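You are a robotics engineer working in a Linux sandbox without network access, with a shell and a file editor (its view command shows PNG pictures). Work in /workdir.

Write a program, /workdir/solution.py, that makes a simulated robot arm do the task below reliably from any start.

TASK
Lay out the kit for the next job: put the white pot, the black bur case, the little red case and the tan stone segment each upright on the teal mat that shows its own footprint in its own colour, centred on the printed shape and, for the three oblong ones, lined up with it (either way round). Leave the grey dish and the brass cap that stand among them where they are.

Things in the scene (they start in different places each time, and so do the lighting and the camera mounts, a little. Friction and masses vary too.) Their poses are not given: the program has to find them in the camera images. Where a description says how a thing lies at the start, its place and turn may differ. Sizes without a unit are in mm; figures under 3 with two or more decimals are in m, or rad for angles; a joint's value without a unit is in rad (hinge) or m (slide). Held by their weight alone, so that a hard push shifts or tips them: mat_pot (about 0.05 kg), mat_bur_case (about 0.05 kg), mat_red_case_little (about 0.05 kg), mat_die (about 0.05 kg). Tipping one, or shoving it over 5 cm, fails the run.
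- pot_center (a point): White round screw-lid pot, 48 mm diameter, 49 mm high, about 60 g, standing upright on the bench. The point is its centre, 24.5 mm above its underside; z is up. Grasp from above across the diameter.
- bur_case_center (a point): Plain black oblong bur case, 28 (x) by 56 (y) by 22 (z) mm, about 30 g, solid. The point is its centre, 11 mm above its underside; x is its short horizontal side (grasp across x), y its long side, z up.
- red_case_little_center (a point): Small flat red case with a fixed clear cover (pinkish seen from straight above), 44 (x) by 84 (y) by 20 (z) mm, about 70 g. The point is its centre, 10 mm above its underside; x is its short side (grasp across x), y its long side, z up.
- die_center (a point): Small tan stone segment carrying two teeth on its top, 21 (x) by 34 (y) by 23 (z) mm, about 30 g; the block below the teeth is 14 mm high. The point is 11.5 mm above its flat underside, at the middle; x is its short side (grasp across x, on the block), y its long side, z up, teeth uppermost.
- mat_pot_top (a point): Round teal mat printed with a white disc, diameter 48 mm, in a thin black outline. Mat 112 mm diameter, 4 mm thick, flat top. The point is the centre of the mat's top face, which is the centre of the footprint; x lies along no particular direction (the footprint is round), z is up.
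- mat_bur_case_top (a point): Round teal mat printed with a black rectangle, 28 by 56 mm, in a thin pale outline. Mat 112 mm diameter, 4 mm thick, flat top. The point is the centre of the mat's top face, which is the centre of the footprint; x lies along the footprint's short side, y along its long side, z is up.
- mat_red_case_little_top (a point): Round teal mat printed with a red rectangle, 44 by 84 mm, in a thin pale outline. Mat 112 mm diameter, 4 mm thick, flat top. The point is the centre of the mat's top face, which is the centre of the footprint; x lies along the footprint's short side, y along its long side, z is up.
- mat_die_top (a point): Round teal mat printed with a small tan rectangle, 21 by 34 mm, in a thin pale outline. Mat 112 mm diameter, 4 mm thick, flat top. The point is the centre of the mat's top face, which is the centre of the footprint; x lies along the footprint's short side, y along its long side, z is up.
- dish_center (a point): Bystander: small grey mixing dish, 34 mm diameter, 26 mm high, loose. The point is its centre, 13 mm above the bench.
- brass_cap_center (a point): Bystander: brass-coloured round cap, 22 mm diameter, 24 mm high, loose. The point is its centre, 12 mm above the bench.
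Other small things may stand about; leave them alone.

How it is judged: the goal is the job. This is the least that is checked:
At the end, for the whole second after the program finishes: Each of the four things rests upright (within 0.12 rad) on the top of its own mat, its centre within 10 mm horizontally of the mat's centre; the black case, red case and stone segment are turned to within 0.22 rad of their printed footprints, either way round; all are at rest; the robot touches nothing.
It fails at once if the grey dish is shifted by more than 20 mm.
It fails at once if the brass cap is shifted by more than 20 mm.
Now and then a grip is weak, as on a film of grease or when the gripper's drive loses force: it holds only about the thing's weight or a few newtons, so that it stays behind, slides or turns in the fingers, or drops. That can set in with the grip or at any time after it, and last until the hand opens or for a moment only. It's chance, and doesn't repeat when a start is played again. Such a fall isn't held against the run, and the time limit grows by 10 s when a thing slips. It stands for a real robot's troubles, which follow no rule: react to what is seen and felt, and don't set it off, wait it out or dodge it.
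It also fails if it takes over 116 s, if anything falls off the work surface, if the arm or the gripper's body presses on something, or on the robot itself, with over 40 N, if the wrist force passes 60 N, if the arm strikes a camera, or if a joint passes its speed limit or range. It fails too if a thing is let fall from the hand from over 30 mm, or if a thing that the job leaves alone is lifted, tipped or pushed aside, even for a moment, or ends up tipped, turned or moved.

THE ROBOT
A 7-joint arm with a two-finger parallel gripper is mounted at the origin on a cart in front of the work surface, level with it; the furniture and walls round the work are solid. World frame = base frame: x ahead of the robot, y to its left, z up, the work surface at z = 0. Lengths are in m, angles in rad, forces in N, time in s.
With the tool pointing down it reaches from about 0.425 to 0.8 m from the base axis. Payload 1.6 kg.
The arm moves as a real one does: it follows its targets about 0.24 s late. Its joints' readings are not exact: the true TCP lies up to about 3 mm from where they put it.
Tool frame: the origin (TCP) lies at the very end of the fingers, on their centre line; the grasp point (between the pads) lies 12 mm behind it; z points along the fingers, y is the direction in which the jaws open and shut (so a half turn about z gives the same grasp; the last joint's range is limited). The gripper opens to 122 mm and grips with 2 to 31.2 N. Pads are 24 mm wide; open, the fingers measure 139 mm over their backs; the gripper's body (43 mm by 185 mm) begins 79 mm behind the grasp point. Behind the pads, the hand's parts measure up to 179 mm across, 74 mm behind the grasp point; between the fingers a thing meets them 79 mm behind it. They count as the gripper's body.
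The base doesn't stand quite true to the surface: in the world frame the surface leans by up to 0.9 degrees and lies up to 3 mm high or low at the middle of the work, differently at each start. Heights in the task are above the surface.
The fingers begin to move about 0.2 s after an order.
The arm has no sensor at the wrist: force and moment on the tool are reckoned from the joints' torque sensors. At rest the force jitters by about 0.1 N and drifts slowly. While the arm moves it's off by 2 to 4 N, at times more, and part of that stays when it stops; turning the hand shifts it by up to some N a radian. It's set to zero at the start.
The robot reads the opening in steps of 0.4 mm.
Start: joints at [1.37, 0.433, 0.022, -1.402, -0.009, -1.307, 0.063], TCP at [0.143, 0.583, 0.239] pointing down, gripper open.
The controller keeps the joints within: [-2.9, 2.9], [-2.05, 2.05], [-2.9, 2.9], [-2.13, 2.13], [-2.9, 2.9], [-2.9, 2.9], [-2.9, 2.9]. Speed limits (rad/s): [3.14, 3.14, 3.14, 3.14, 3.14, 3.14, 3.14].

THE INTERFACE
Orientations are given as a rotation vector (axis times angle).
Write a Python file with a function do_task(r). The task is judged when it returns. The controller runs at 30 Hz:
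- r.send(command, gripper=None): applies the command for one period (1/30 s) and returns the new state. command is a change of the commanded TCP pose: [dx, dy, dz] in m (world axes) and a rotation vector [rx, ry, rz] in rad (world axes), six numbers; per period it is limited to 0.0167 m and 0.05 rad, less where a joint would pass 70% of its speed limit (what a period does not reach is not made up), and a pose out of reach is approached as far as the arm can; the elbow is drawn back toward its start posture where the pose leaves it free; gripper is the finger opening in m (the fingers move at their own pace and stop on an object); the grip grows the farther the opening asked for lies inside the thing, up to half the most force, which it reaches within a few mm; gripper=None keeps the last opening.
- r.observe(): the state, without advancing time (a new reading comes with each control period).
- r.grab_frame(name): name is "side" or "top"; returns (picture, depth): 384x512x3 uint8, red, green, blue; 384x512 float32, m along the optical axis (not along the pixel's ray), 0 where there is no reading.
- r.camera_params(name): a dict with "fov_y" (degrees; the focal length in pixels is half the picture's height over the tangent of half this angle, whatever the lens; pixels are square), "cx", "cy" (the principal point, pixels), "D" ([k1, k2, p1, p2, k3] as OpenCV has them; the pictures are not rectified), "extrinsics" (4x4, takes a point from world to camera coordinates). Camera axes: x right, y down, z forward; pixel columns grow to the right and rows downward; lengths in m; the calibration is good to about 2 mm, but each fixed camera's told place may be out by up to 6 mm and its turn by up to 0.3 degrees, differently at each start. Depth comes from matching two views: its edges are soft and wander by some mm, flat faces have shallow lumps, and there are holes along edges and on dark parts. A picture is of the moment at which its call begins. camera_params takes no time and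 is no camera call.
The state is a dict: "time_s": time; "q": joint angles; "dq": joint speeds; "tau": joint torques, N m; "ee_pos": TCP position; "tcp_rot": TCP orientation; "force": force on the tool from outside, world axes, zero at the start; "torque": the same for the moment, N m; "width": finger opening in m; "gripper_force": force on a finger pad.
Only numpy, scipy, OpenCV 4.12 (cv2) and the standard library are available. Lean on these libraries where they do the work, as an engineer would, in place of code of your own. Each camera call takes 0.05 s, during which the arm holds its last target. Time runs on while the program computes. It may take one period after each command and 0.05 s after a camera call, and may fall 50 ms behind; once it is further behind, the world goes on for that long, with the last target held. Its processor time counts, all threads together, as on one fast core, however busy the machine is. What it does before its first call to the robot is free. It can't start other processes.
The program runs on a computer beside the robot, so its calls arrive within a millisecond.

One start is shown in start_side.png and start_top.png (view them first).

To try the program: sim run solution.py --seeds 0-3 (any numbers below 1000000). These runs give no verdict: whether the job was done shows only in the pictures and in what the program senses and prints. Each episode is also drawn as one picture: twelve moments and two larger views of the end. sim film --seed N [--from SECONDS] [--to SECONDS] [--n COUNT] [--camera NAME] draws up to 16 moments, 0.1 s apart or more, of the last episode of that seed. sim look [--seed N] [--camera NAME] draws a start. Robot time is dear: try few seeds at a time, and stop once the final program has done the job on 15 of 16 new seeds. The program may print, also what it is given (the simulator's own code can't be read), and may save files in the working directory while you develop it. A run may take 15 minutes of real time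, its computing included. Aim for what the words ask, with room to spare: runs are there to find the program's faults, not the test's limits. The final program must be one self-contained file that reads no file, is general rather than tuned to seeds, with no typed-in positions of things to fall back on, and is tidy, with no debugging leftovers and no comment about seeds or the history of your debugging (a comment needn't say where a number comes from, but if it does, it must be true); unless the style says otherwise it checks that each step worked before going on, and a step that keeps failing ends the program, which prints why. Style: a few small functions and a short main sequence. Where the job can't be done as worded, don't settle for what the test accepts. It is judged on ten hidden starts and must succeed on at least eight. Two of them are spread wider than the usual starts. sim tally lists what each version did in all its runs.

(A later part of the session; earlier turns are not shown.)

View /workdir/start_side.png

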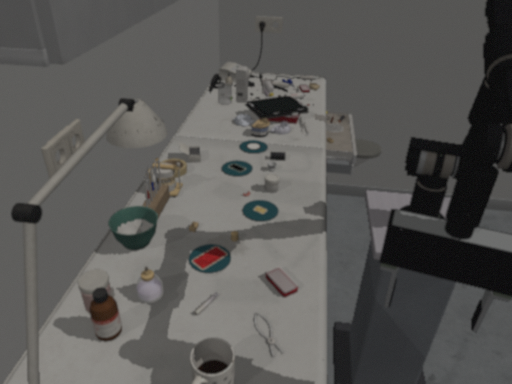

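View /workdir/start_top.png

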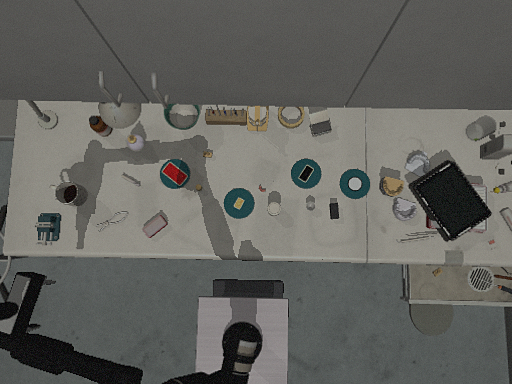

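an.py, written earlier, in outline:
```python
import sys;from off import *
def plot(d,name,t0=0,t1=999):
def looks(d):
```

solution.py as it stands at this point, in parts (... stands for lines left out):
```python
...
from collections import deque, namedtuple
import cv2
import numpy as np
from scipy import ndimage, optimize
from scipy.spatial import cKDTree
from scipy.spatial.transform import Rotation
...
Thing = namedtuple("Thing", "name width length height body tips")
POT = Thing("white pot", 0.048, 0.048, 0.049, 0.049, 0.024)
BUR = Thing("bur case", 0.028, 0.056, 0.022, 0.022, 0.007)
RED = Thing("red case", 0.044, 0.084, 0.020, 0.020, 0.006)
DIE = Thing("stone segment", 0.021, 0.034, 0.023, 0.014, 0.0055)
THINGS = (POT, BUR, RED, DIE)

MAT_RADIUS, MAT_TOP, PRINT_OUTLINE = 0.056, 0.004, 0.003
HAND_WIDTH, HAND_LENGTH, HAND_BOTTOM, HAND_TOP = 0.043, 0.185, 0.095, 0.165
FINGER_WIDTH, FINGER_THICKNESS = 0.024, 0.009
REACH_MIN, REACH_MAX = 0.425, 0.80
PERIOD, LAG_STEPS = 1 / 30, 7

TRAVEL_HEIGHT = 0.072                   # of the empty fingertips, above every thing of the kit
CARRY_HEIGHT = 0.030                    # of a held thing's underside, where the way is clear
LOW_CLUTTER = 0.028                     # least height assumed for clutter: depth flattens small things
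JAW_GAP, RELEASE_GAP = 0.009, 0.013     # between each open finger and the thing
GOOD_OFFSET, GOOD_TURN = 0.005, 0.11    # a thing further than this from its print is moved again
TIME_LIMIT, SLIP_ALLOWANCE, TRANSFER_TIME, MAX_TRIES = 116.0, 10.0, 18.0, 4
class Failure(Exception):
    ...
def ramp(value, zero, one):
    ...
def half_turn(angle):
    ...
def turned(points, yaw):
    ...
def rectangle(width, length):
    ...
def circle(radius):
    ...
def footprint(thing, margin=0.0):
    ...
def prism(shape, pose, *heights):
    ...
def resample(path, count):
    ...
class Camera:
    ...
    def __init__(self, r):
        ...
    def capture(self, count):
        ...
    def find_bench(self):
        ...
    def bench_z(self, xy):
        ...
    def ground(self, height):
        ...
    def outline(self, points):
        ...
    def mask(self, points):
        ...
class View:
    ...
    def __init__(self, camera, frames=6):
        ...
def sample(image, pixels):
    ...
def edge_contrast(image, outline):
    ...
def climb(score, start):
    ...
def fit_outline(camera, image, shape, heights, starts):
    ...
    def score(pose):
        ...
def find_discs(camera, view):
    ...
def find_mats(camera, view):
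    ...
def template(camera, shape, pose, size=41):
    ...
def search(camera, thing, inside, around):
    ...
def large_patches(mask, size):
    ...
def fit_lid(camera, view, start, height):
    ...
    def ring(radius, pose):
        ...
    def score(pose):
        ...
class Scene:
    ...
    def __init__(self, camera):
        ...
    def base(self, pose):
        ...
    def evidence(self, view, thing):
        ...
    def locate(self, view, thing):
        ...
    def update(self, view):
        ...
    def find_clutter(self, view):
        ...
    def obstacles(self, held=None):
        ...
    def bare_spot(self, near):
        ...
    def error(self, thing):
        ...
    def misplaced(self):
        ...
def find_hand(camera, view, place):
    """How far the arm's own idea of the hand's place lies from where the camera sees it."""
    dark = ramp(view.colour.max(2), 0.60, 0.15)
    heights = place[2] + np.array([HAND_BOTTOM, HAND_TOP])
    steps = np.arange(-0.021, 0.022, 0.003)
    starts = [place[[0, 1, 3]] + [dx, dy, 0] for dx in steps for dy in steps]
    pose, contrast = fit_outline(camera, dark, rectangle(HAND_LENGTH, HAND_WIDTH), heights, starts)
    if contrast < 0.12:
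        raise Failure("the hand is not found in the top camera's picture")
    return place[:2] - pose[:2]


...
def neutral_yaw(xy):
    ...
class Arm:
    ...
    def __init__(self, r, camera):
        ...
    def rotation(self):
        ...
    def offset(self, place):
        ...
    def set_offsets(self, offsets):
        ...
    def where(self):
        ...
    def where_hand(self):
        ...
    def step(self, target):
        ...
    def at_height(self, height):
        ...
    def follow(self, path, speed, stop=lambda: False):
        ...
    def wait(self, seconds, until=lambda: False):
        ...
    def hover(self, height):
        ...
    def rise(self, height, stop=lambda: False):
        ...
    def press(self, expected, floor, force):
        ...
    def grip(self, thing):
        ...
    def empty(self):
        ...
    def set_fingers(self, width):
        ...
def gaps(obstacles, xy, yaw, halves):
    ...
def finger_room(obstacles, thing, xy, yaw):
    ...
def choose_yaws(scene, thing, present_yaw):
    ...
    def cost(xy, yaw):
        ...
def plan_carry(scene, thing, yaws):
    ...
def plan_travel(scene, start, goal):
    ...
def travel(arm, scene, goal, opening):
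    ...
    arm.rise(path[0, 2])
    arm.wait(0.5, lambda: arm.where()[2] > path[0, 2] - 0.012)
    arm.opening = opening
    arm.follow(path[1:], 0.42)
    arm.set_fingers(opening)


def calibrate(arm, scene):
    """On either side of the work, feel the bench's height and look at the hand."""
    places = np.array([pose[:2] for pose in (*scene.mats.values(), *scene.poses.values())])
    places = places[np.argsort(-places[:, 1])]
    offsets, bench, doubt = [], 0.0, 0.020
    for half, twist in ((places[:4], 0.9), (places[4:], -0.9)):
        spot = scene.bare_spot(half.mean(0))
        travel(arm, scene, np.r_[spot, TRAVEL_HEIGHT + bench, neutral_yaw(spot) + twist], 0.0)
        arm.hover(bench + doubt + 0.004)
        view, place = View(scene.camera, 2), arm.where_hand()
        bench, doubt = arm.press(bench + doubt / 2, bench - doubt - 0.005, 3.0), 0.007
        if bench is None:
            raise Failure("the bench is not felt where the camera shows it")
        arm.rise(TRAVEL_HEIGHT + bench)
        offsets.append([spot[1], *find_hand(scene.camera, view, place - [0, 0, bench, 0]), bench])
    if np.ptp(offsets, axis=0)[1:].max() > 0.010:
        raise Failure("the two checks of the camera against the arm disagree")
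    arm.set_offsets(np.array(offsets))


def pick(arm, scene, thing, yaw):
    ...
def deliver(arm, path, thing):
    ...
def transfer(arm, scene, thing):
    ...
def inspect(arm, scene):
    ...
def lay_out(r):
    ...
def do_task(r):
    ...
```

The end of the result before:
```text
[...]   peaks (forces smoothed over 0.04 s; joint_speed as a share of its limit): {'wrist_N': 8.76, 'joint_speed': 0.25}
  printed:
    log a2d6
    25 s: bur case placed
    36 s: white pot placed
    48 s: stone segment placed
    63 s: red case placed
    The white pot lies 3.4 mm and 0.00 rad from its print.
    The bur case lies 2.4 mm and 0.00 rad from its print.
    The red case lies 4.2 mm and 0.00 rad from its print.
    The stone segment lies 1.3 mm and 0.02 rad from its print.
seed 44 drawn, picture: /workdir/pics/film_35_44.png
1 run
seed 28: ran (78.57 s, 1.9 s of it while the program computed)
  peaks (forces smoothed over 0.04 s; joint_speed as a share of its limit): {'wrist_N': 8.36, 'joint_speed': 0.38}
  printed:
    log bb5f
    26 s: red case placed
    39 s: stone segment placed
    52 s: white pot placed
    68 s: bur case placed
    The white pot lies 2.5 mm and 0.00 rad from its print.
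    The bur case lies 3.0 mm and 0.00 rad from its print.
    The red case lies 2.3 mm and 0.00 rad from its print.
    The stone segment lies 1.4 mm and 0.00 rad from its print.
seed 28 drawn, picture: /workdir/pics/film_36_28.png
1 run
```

```bash
cd /workdir; python3 an.py bb5f; cp all.png a1.png; python3 an.py a2d6; python3 -c "
import cv2,numpy as np;cv2.imwrite('all.png',np.vstack([cv2.imread('a1.png')[360:],cv2.imread('all.png')]))"
```

View /workdir/all.png

View /workdir/plot.png

```text
white pot [-0.0018  0.0018 -0.    ] [-0.0016  0.0004  0.    ] 0.77885544
bur case [-0.0016  0.0026  0.0048] [-0.0014  0.0011 -0.1119] 0.81932557
red case [-0.0017 -0.0015 -0.0032] [ 0.0004 -0.0022  0.0678] 0.8578968
stone segment [-0.0014 -0.0002 -0.0001] [-0.0019  0.0003 -0.0464] 0.63342655
white pot [-0.002  -0.0027 -0.    ] [-0.0018 -0.0024  0.    ] 0.7159611
bur case [-0.0024 -0.0001 -0.    ] [ 0.0002  0.0004 -0.082 ] 0.8170021
red case [-0.0018 -0.0038 -0.0024] [-0.0003 -0.0023  0.0546] 0.77199733
stone segment [-0.0013  0.0002  0.0208] [ 0.001   0.0015 -0.0726] 0.75182694
```

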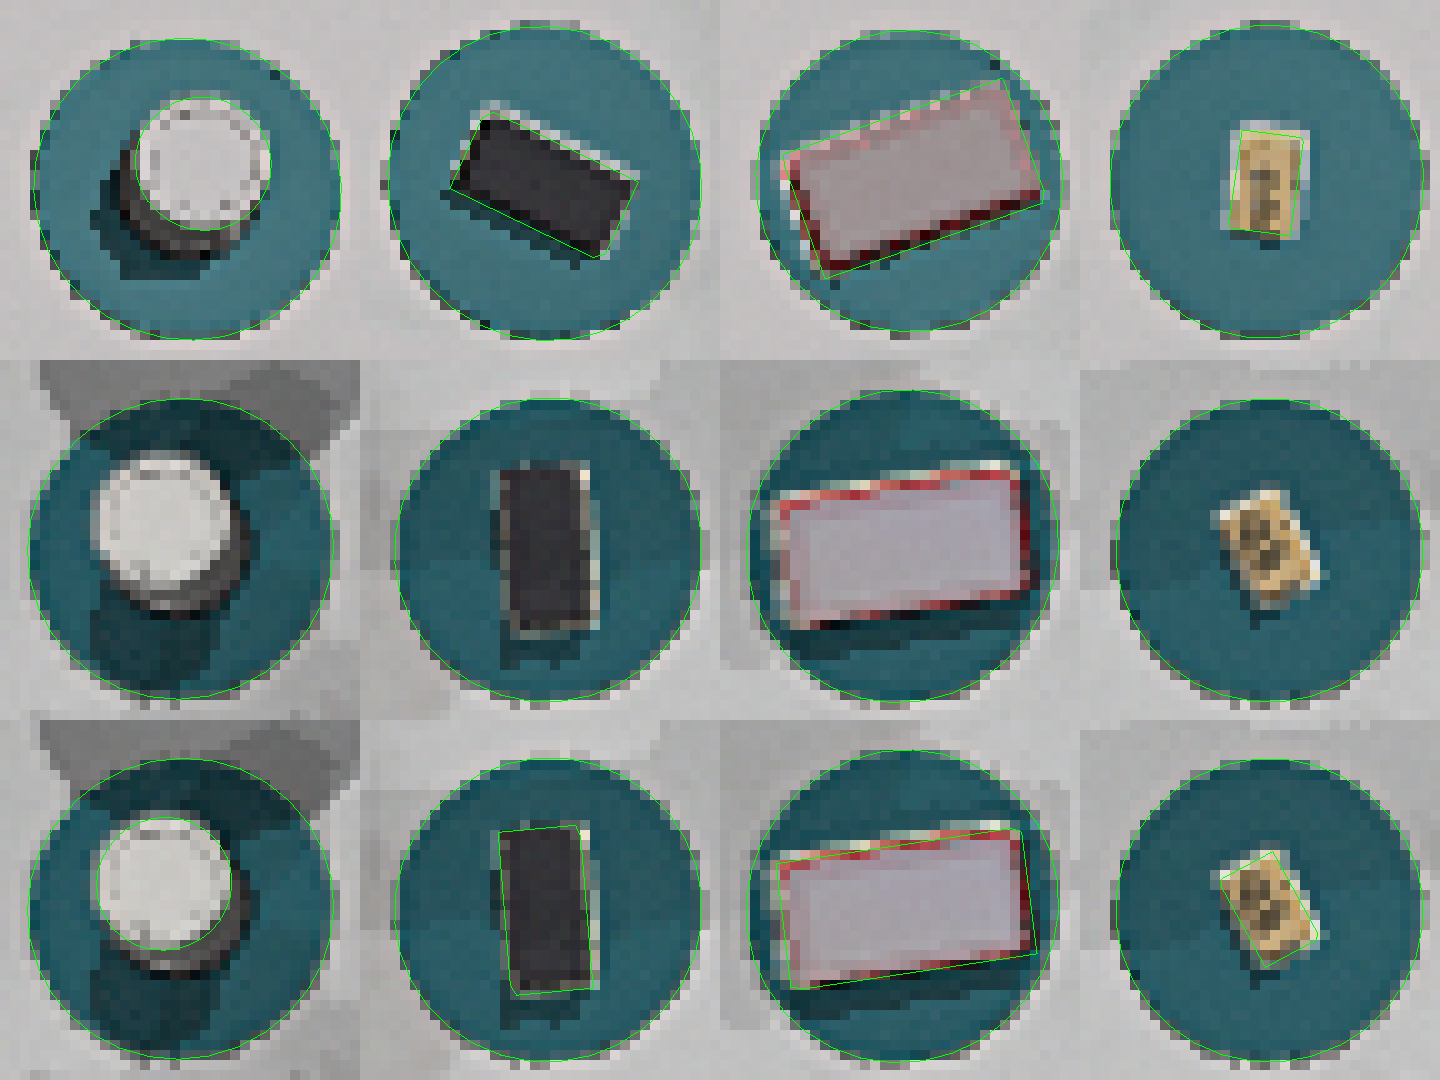

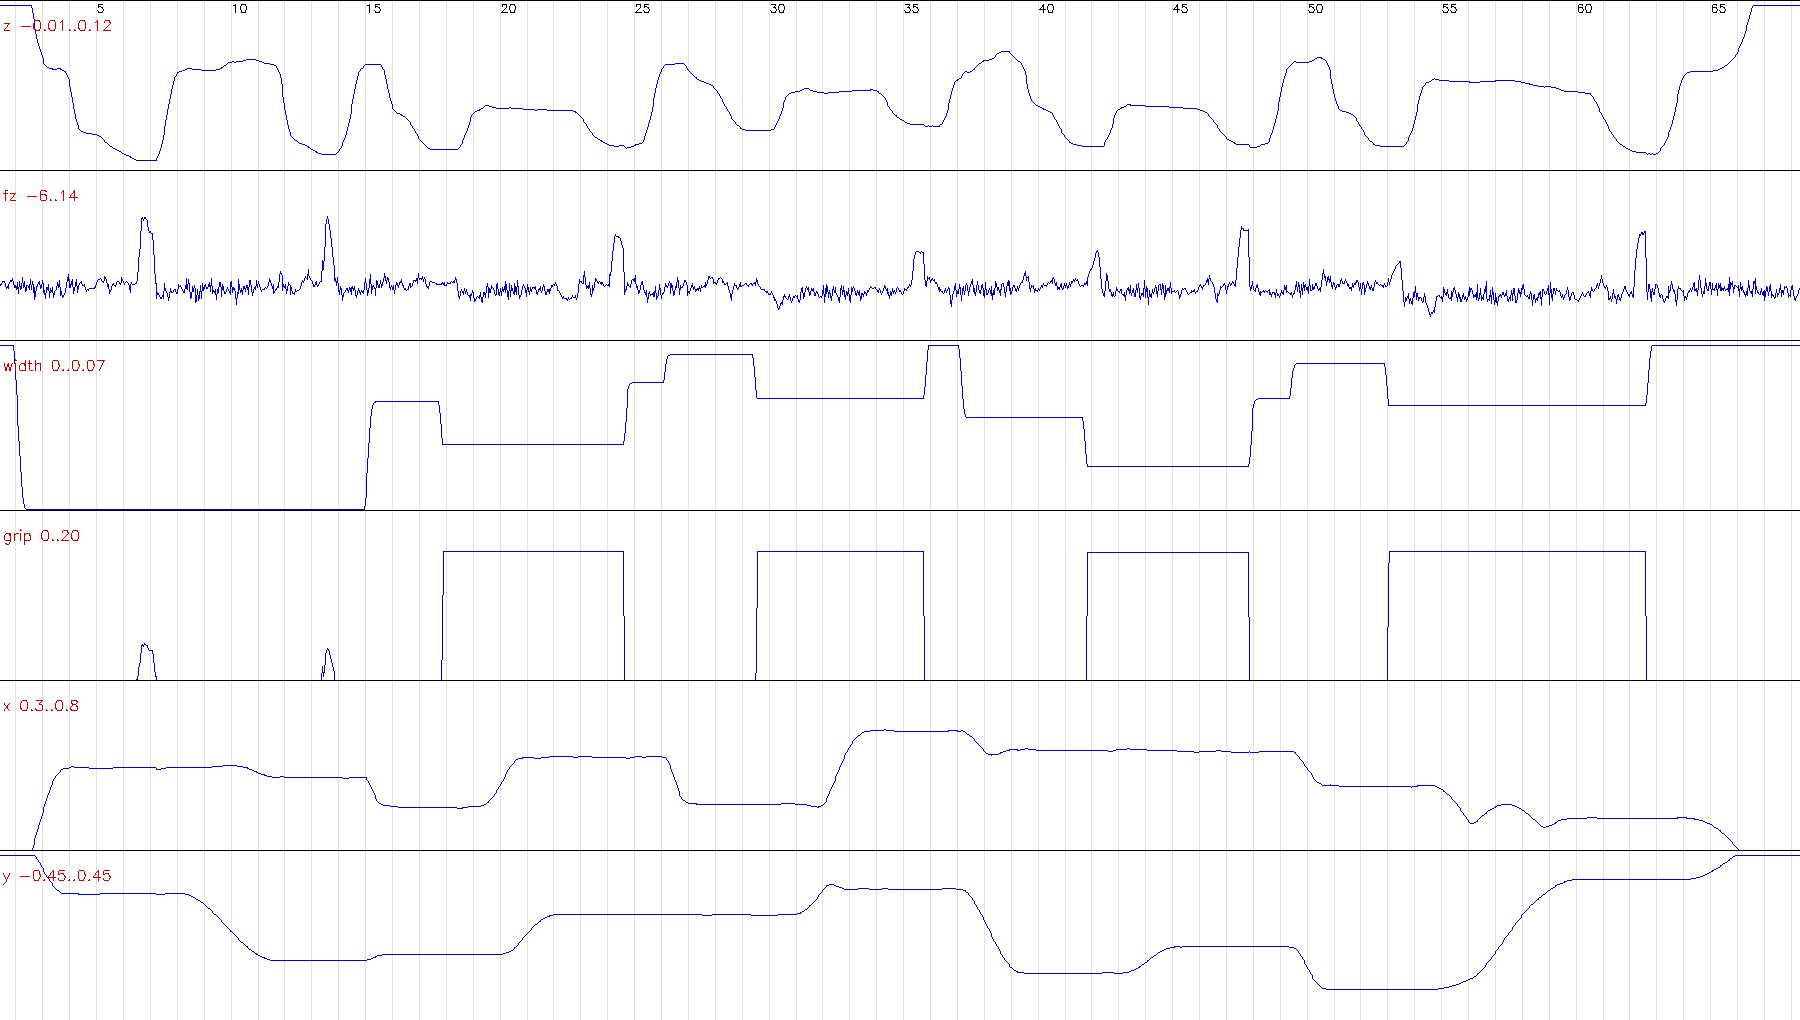

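```bash
cd /workdir; cat > hand2.py <<'E'
from an import *
from scipy.spatial.transform import Rotation as R
D=[]
for n,b in (('4146',-.004),('508c',-.0042),('1142',.0127),('316b',.0017)):
    d=pickle.load(open(f'data/r{n}.pkl','rb'));g=looks(d);fk=Fake(g[0],d['p']);cam=S.Camera(fk)
    for k,fr in g.items():
        if len(fr)>2: continue
        s=d['log'][k-1][2];fk.it=itertools.cycle(fr);v=S.View(cam,len(fr));Rr=R.from_rotvec(s['tcp_rot']);j=Rr.apply([0,1,0]);p=s['ee_pos']
        pl=np.r_[p[:2]+Rr.apply([0,0,-.13])[:2],p[2]-cam.bench_z(p)-b,np.arctan2(j[1],j[0])]
        D.append((n,cam,S.ramp(v.colour.max(2),.6,.15),pl,S.find_hand(cam,v,pl)))
for z0,z1,w,l in [(.095,.165,.043,.185),(.1,.165,.043,.185),(.095,.175,.043,.185),(.1,.175,.043,.185),(.105,.175,.043,.185),(.11,.18,.043,.185),(.091,.165,.043,.185),(.091,.175,.043,.185),(.1,.17,.045,.185),(.1,.17,.043,.187),(.1,.17,.043,.185)]:
    C=[];SH=[];A=[]
    for n,cam,im,pl,sh in D:
        p,c=S.fit_outline(cam,im,S.rectangle(l,w),pl[2]+np.array([z0,z1]),[pl[[0,1,3]]-[*sh,0]]);C.append(c);SH.append(pl[:2]-p[:2]);A.append(pl[:2]-cam.origin[:2])
    SH=np.array(SH).reshape(4,10,2);A=np.array(A).reshape(4,10,2);a=A-A.mean(1,keepdims=True);e=SH-SH.mean(1,keepdims=True)
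    print(z0,z1,w,l,'contrast %.3f'%np.mean(C),'mean',SH.mean((0,1))*1e3,'scale',(a*e).sum((1,2))/(a*a).sum((1,2)),'sd %.2f'%(e.std()*1e3))
E
python3 hand2.py
```

```text
0.095 0.165 0.043 0.185 contrast 0.330 mean [-1.6796  0.6504] scale [-0.0058 -0.001   0.0026 -0.0029] sd 3.45
0.1 0.165 0.043 0.185 contrast 0.323 mean [-1.3014  0.7665] scale [-0.0039  0.0006  0.0041 -0.0013] sd 3.43
0.095 0.175 0.043 0.185 contrast 0.332 mean [-0.9504  0.28  ] scale [-0.003   0.0012  0.0063  0.0007] sd 3.44
0.1 0.175 0.043 0.185 contrast 0.333 mean [-0.5673  0.3825] scale [-0.0009  0.0035  0.0078  0.0023] sd 3.46
0.105 0.175 0.043 0.185 contrast 0.332 mean [-0.1613  0.4862] scale [0.0008 0.0056 0.0094 0.0038] sd 3.49
0.11 0.18 0.043 0.185 contrast 0.330 mean [0.6031 0.3972] scale [0.004  0.0089 0.0125 0.0071] sd 3.63
0.091 0.165 0.043 0.185 contrast 0.334 mean [-1.9897  0.586 ] scale [-0.0072 -0.0026  0.0016 -0.0039] sd 3.48
0.091 0.175 0.043 0.185 contrast 0.329 mean [-1.289   0.2003] scale [-0.0047 -0.0003  0.0049 -0.0006] sd 3.47
0.1 0.17 0.045 0.185 contrast 0.336 mean [-1.1939  0.2869] scale [-0.0032  0.0012  0.0051  0.0006] sd 3.44
0.1 0.17 0.043 0.187 contrast 0.323 mean [-0.8298  0.2141] scale [-0.0031  0.0018  0.0054 -0.    ] sd 3.43
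0.1 0.17 0.043 0.185 contrast 0.332 mean [-0.9226  0.5459] scale [-0.0024  0.0023  0.006   0.0007] sd 3.42
```

```bash
cd /workdir; sed -i '/^for z0,z1/,$d' hand2.py; cat >> hand2.py <<'E'
for n,cam,im,pl,sh in D:
    hs=pl[2]+np.array([.1,.175]);st=np.arange(-.021,.022,.001)
    M=np.array([[S.edge_contrast(im,cam.outline(S.prism(S.rectangle(.185,.043),pl[[0,1,3]]+[a,b,0],*hs))) for b in st] for a in st])
    i=np.unravel_index(M.argmax(),M.shape);X,Y=np.meshgrid(st,st,indexing='ij');far=np.hypot(X-X[i],Y-Y[i])>.008
    print(n,pl[:2].round(2),'twist %.1f'%S.half_turn(pl[3]-S.neutral_yaw(pl)),(sh*1e3).round(1),'grid',-X[i].round(3),-Y[i].round(3),'%.2f %.2f'%(M.max(),M[far].max()))
E
python3 hand2.py
```

```text
4146 [0.45 0.15] twist 0.9 [-6.8 -3.1] grid -0.006 -0.002 0.35 0.23
4146 [ 0.6 -0.1] twist -0.9 [-6.4 -0.4] grid -0.005 -0.001 0.40 0.31
4146 [ 0.67 -0.11] twist 0.9 [-7.  -0.6] grid -0.005 -0.002 0.35 0.23
4146 [0.56 0.16] twist -0.7 [-7.5 -0.8] grid -0.006 -0.0 0.40 0.31
4146 [0.47 0.24] twist -0.0 [-6.8 -2.7] grid -0.006 -0.002 0.37 0.28
4146 [0.55 0.36] twist -0.0 [-7.  -3.5] grid -0.006 -0.002 0.33 0.25
4146 [ 0.54 -0.16] twist -0.2 [-6.4 -0.7] grid -0.006 -0.002 0.45 0.30
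4146 [0.49 0.02] twist -0.8 [-7.  -1.8] grid -0.006 -0.001 0.40 0.30
4146 [ 0.49 -0.31] twist -1.3 [-6.5  2.1] grid -0.006 0.001 0.20 0.13
4146 [ 0.61 -0.37] twist -0.6 [-5.4  0.5] grid -0.004 -0.001 0.35 0.20
508c [0.51 0.21] twist 0.9 [-0.9  5. ] grid 0.001 0.006 0.30 0.21
508c [ 0.54 -0.19] twist -0.9 [-1.   6.2] grid -0.0 0.006 0.24 0.17
508c [ 0.65 -0.19] twist -0.0 [-0.2  5.7] grid 0.001 0.005 0.40 0.20
508c [0.68 0.19] twist -0.5 [-0.7  5.7] grid 0.001 0.006 0.24 0.18
508c [0.53 0.31] twist -1.0 [-0.6  6. ] grid 0.001 0.008 0.32 0.25
508c [ 0.53 -0.05] twist -0.1 [-1.1  5.2] grid -0.0 0.005 0.25 0.16
508c [0.41 0.06] twist 0.7 [-0.1  5.6] grid 0.001 0.005 0.34 0.27
508c [ 0.43 -0.22] twist 0.8 [-1.   6.1] grid -0.0 0.004 0.29 0.20
508c [0.48 0.12] twist 0.8 [-0.7  5. ] grid 0.001 0.005 0.32 0.25
508c [ 0.49 -0.36] twist -1.5 [-0.7  6.3] grid 0.001 0.004 0.24 0.17
1142 [0.48 0.1 ] twist 0.9 [ 2.2 -2.4] grid 0.003 -0.002 0.40 0.32
1142 [ 0.4  -0.28] twist -0.9 [5.3 0.5] grid 0.005 -0.001 0.29 0.15
1142 [ 0.52 -0.35] twist 0.7 [5.3 2.5] grid 0.006 -0.0 0.34 0.30
1142 [ 0.38 -0.16] twist 1.6 [-17.5 -23. ] grid 0.005 -0.0 0.22 0.18
1142 [ 0.46 -0.02] twist 1.1 [ 3.3 -0.7] grid 0.004 -0.001 0.29 0.22
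1142 [0.52 0.33] twist -0.1 [ 1.7 -4.4] grid 0.002 -0.003 0.34 0.26
1142 [0.54 0.06] twist 0.1 [ 3.3 -1.8] grid 0.004 -0.002 0.40 0.27
1142 [0.64 0.14] twist -1.4 [-0.3  0.9] grid 0.002 0.002 0.26 0.16
1142 [ 0.6  -0.13] twist -0.3 [3.2 0.6] grid 0.004 -0.0 0.37 0.27
1142 [ 0.51 -0.23] twist -0.0 [4.6 0.7] grid 0.005 -0.0 0.41 0.24
316b [0.59 0.01] twist 0.9 [-1.   0.3] grid 0.001 -0.0 0.35 0.27
316b [ 0.56 -0.2 ] twist -0.9 [-0.2  1.9] grid 0.001 -0.0 0.27 0.20
316b [ 0.44 -0.2 ] twist 0.8 [0.  0.8] grid 0.001 -0.0 0.32 0.17
316b [0.47 0.  ] twist 0.2 [-0.7 -0.2] grid -0.0 -0.0 0.43 0.30
316b [ 0.67 -0.13] twist -1.0 [-0.2  1.9] grid 0.002 0.001 0.30 0.20
316b [ 0.66 -0.25] twist 0.4 [0.8 1.8] grid 0.002 0.001 0.35 0.15
316b [ 0.45 -0.28] twist 0.5 [-0.1  1. ] grid 0.001 -0.0 0.41 0.21
316b [0.56 0.12] twist -0.3 [-1.1  0.1] grid -0.0 -0.0 0.30 0.22
316b [0.62 0.27] twist 0.3 [-1.2  0.2] grid -0.0 0.002 0.30 0.18
316b [0.47 0.26] twist -1.0 [-1.  -0.9] grid -0.0 0.001 0.31 0.21
```

```bash
cd /workdir; python3 - <<'E'
s=open('solution.py').read()
def rep(a,b):
    global s
    assert s.count(a)==1,a
    s=s.replace(a,b)
rep("HAND_WIDTH, HAND_LENGTH, HAND_BOTTOM, HAND_TOP = 0.043, 0.185, 0.095, 0.165","HAND_WIDTH, HAND_LENGTH = 0.043, 0.185\nHAND_BOTTOM, HAND_TOP = 0.103, 0.175    # the hand's dark box as it shows in pictures, above the fingertips")
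rep("np.arange(-0.021, 0.022, 0.003)","np.arange(-0.020, 0.021, 0.002)")
rep('''    pose, contrast = fit_outline(camera, dark, rectangle(HAND_LENGTH, HAND_WIDTH), heights, starts)
    if contrast < 0.12:
        raise Failure("the hand is not found in the top camera's picture")
    return place[:2] - pose[:2]''','''    pose, contrast = fit_outline(camera, dark, rectangle(HAND_LENGTH, HAND_WIDTH), heights, starts)
    return place[:2] - pose[:2] if contrast > 0.12 else np.full(2, np.nan)''')
rep("lies from where the camera sees it.","lies from where it is seen; NaN if unseen.")
rep('''def calibrate(arm, scene):
    """On either side''','''def measure_offsets(arm, scene, twists):
    """On either side''')
rep("in ((places[:4], 0.9), (places[4:], -0.9)):","in zip((places[:4], places[4:]), twists):")
rep('''    if np.ptp(offsets, axis=0)[1:].max() > 0.010:
        raise Failure("the two checks of the camera against the arm disagree")
    arm.set_offsets(np.array(offsets))
''','''    return np.array(offsets)


def calibrate(arm, scene):
    for twists in ((0.4, -0.3), (0.9, -0.8)):
        offsets = measure_offsets(arm, scene, twists)
        if np.ptp(offsets[:, 1:], axis=0).max() < 0.008:
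            arm.set_offsets(offsets)
            return
    raise Failure("the checks of the camera against the arm keep disagreeing")
''')
open('solution.py','w').write(s)
E
sim run solution.py --seeds 100-103
```

```text
seed 100: ran (117.85 s, 4.85 s of it while the program computed)
  peaks (forces smoothed over 0.04 s; joint_speed as a share of its limit): {'wrist_N': 12.79, 'joint_speed': 0.38}
  printed:
    29 s: red case placed
    35 s: stone segment slipped
    53 s: bur case placed
    66 s: white pot placed
    79 s: stone segment placed
    96 s: white pot placed
    111 s: white pot placed
    The white pot lies 1.1 mm and 0.00 rad from its print.
    The bur case lies 2.5 mm and 0.00 rad from its print.
    The red case lies 2.8 mm and 0.01 rad from its print.
    The stone segment lies 1.7 mm and 0.05 rad from its print.
seed 101: ran (71.11 s, 1.97 s of it while the program computed)
  peaks (forces smoothed over 0.04 s; joint_speed as a share of its limit): {'wrist_N': 10.62, 'joint_speed': 0.36}
  printed:
    27 s: white pot placed
    38 s: red case placed
    51 s: bur case placed
    64 s: stone segment placed
    The white pot lies 2.8 mm and 0.00 rad from its print.
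    The bur case lies 0.9 mm and 0.01 rad from its print.
    The red case lies 1.8 mm and 0.01 rad from its print.
    The stone segment lies 0.6 mm and 0.02 rad from its print.
seed 102: ran (63.88 s, 2.04 s of it while the program computed)
  peaks (forces smoothed over 0.04 s; joint_speed as a share of its limit): {'wrist_N': 11.15, 'joint_speed': 0.37}
  printed:
    26 s: stone segment placed
    36 s: bur case placed
    47 s: red case placed
    58 s: white pot placed
    The white pot lies 1.0 mm and 0.00 rad from its print.
    The bur case lies 1.8 mm and 0.02 rad from its print.
    The red case lies 1.8 mm and 0.00 rad from its print.
    The stone segment lies 1.2 mm and 0.03 rad from its print.
seed 103: ran (69.97 s, 2.03 s of it while the program computed)
  peaks (forces smoothed over 0.04 s; joint_speed as a share of its limit): {'wrist_N': 12.06, 'joint_speed': 0.31}
  printed:
    26 s: white pot placed
    39 s: bur case placed
    51 s: stone segment placed
    63 s: red case placed
    The white pot lies 0.4 mm and 0.00 rad from its print.
    The bur case lies 0.7 mm and 0.00 rad from its print.
    The red case lies 1.2 mm and 0.01 rad from its print.
    The stone segment lies 1.9 mm and 0.02 rad from its print.
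seed 100 drawn, picture: /workdir/pics/film_40_100.png
seed 101 drawn, picture: /workdir/pics/film_40_101.png
seed 102 drawn, picture: /workdir/pics/film_40_102.png
seed 103 drawn, picture: /workdir/pics/film_40_103.png
4 run
```

View /workdir/pics/film_40_100.png

```bash
cd /workdir; sim film --seed 100 --from 56 --to 71 --n 16; sim film --seed 100 --from 84 --to 102 --n 4 --camera top
```

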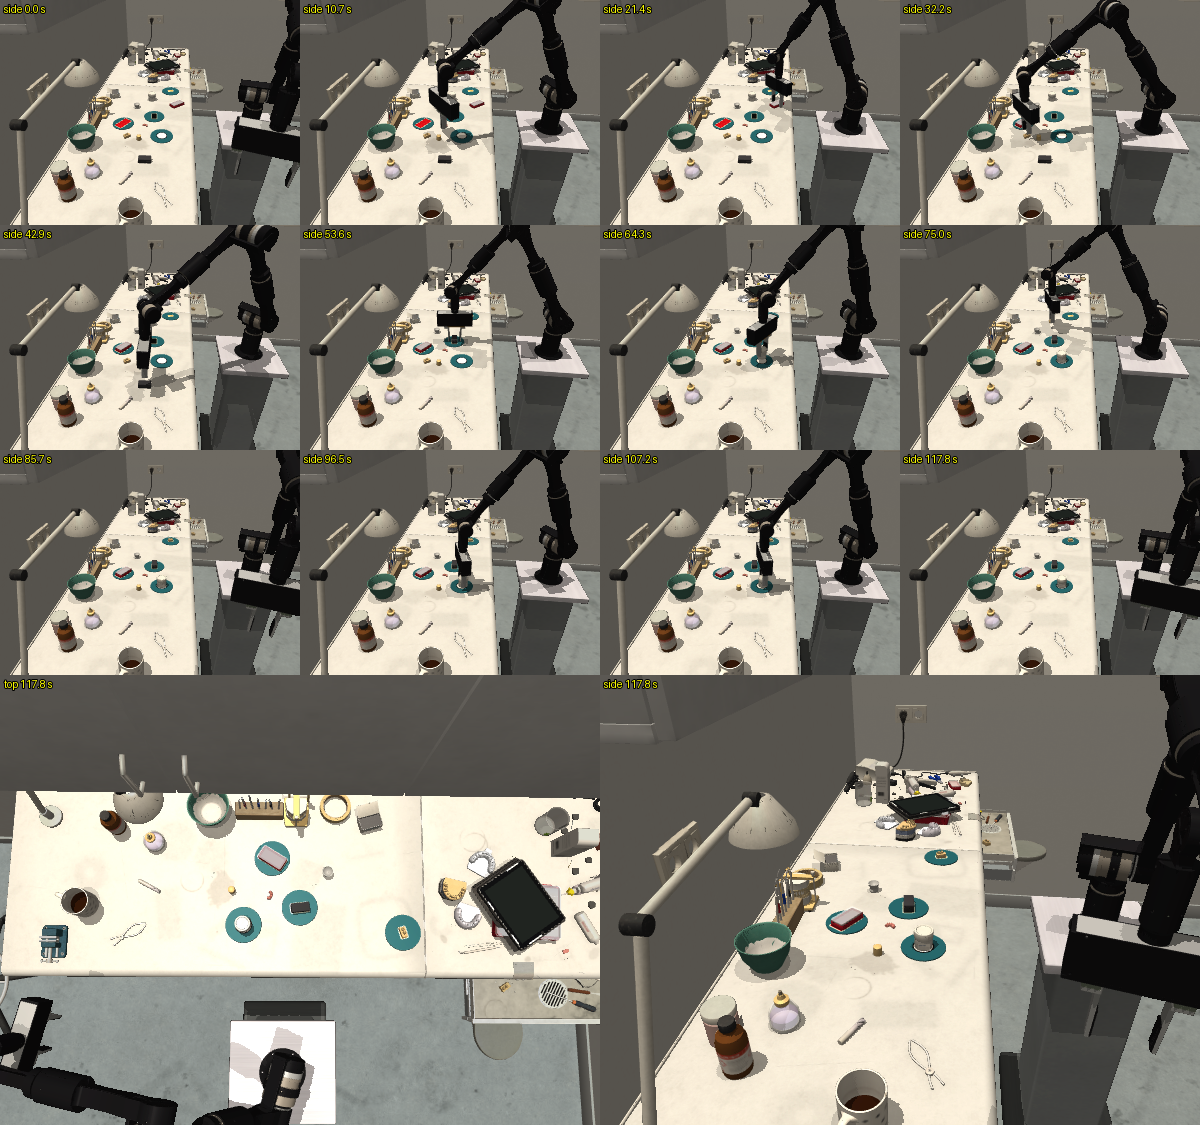

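```text
picture: /workdir/pics/part_1_100.png
picture: /workdir/pics/part_2_100.png
```

View /workdir/pics/part_2_100.png

```bash
cd /workdir; cat solution.py wrap.txt > dev.py; sim run dev.py --seeds 100
```

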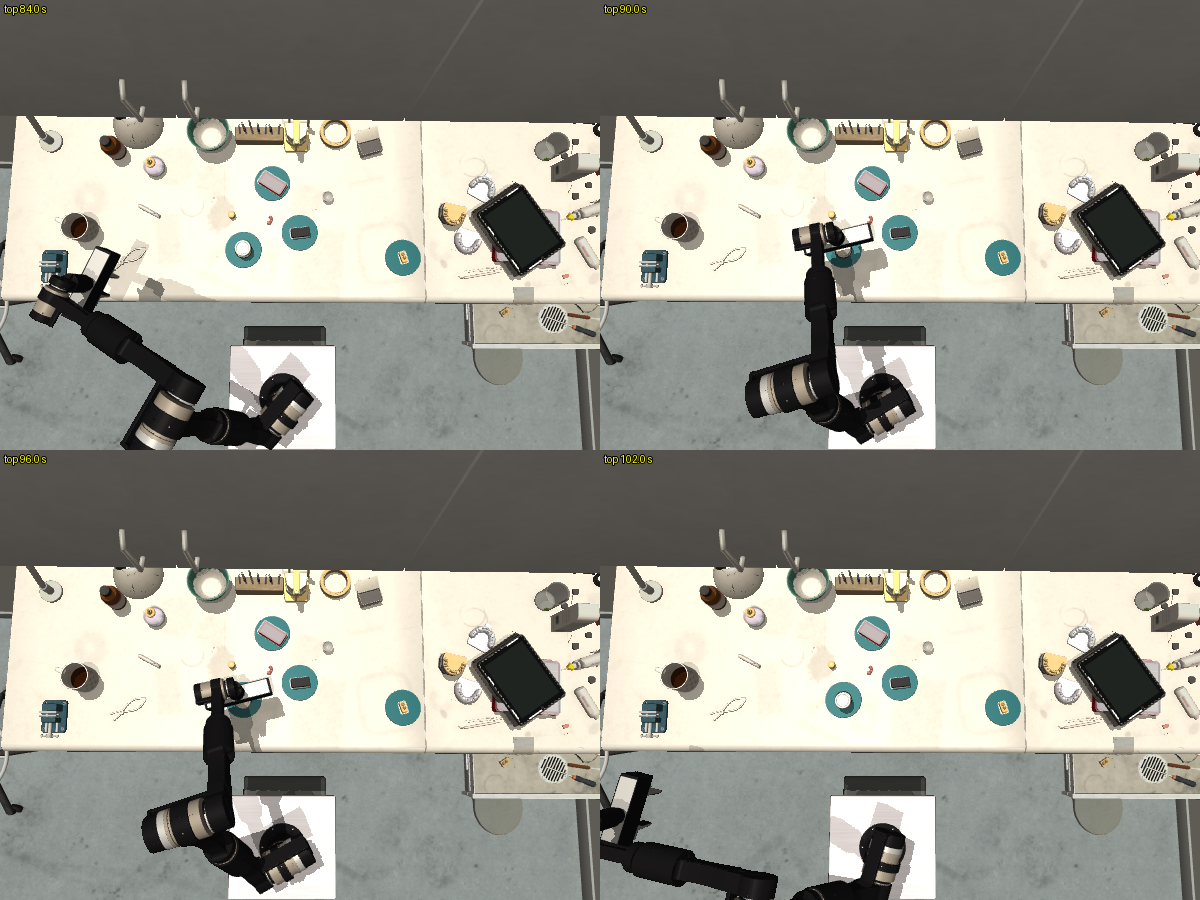

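```text
seed 100: ran (91.97 s, 3.03 s of it while the program computed)
  peaks (forces smoothed over 0.04 s; joint_speed as a share of its limit): {'wrist_N': 11.16, 'joint_speed': 0.32}
  printed:
    log 6ef9
    29 s: red case placed
    43 s: stone segment placed
    55 s: white pot placed
    68 s: bur case placed
    85 s: white pot placed
    The white pot lies 2.4 mm and 0.00 rad from its print.
    The bur case lies 2.3 mm and 0.01 rad from its print.
    The red case lies 2.8 mm and 0.00 rad from its print.
    The stone segment lies 1.5 mm and 0.06 rad from its print.
seed 100 drawn, picture: /workdir/pics/film_41_100.png
1 run
```

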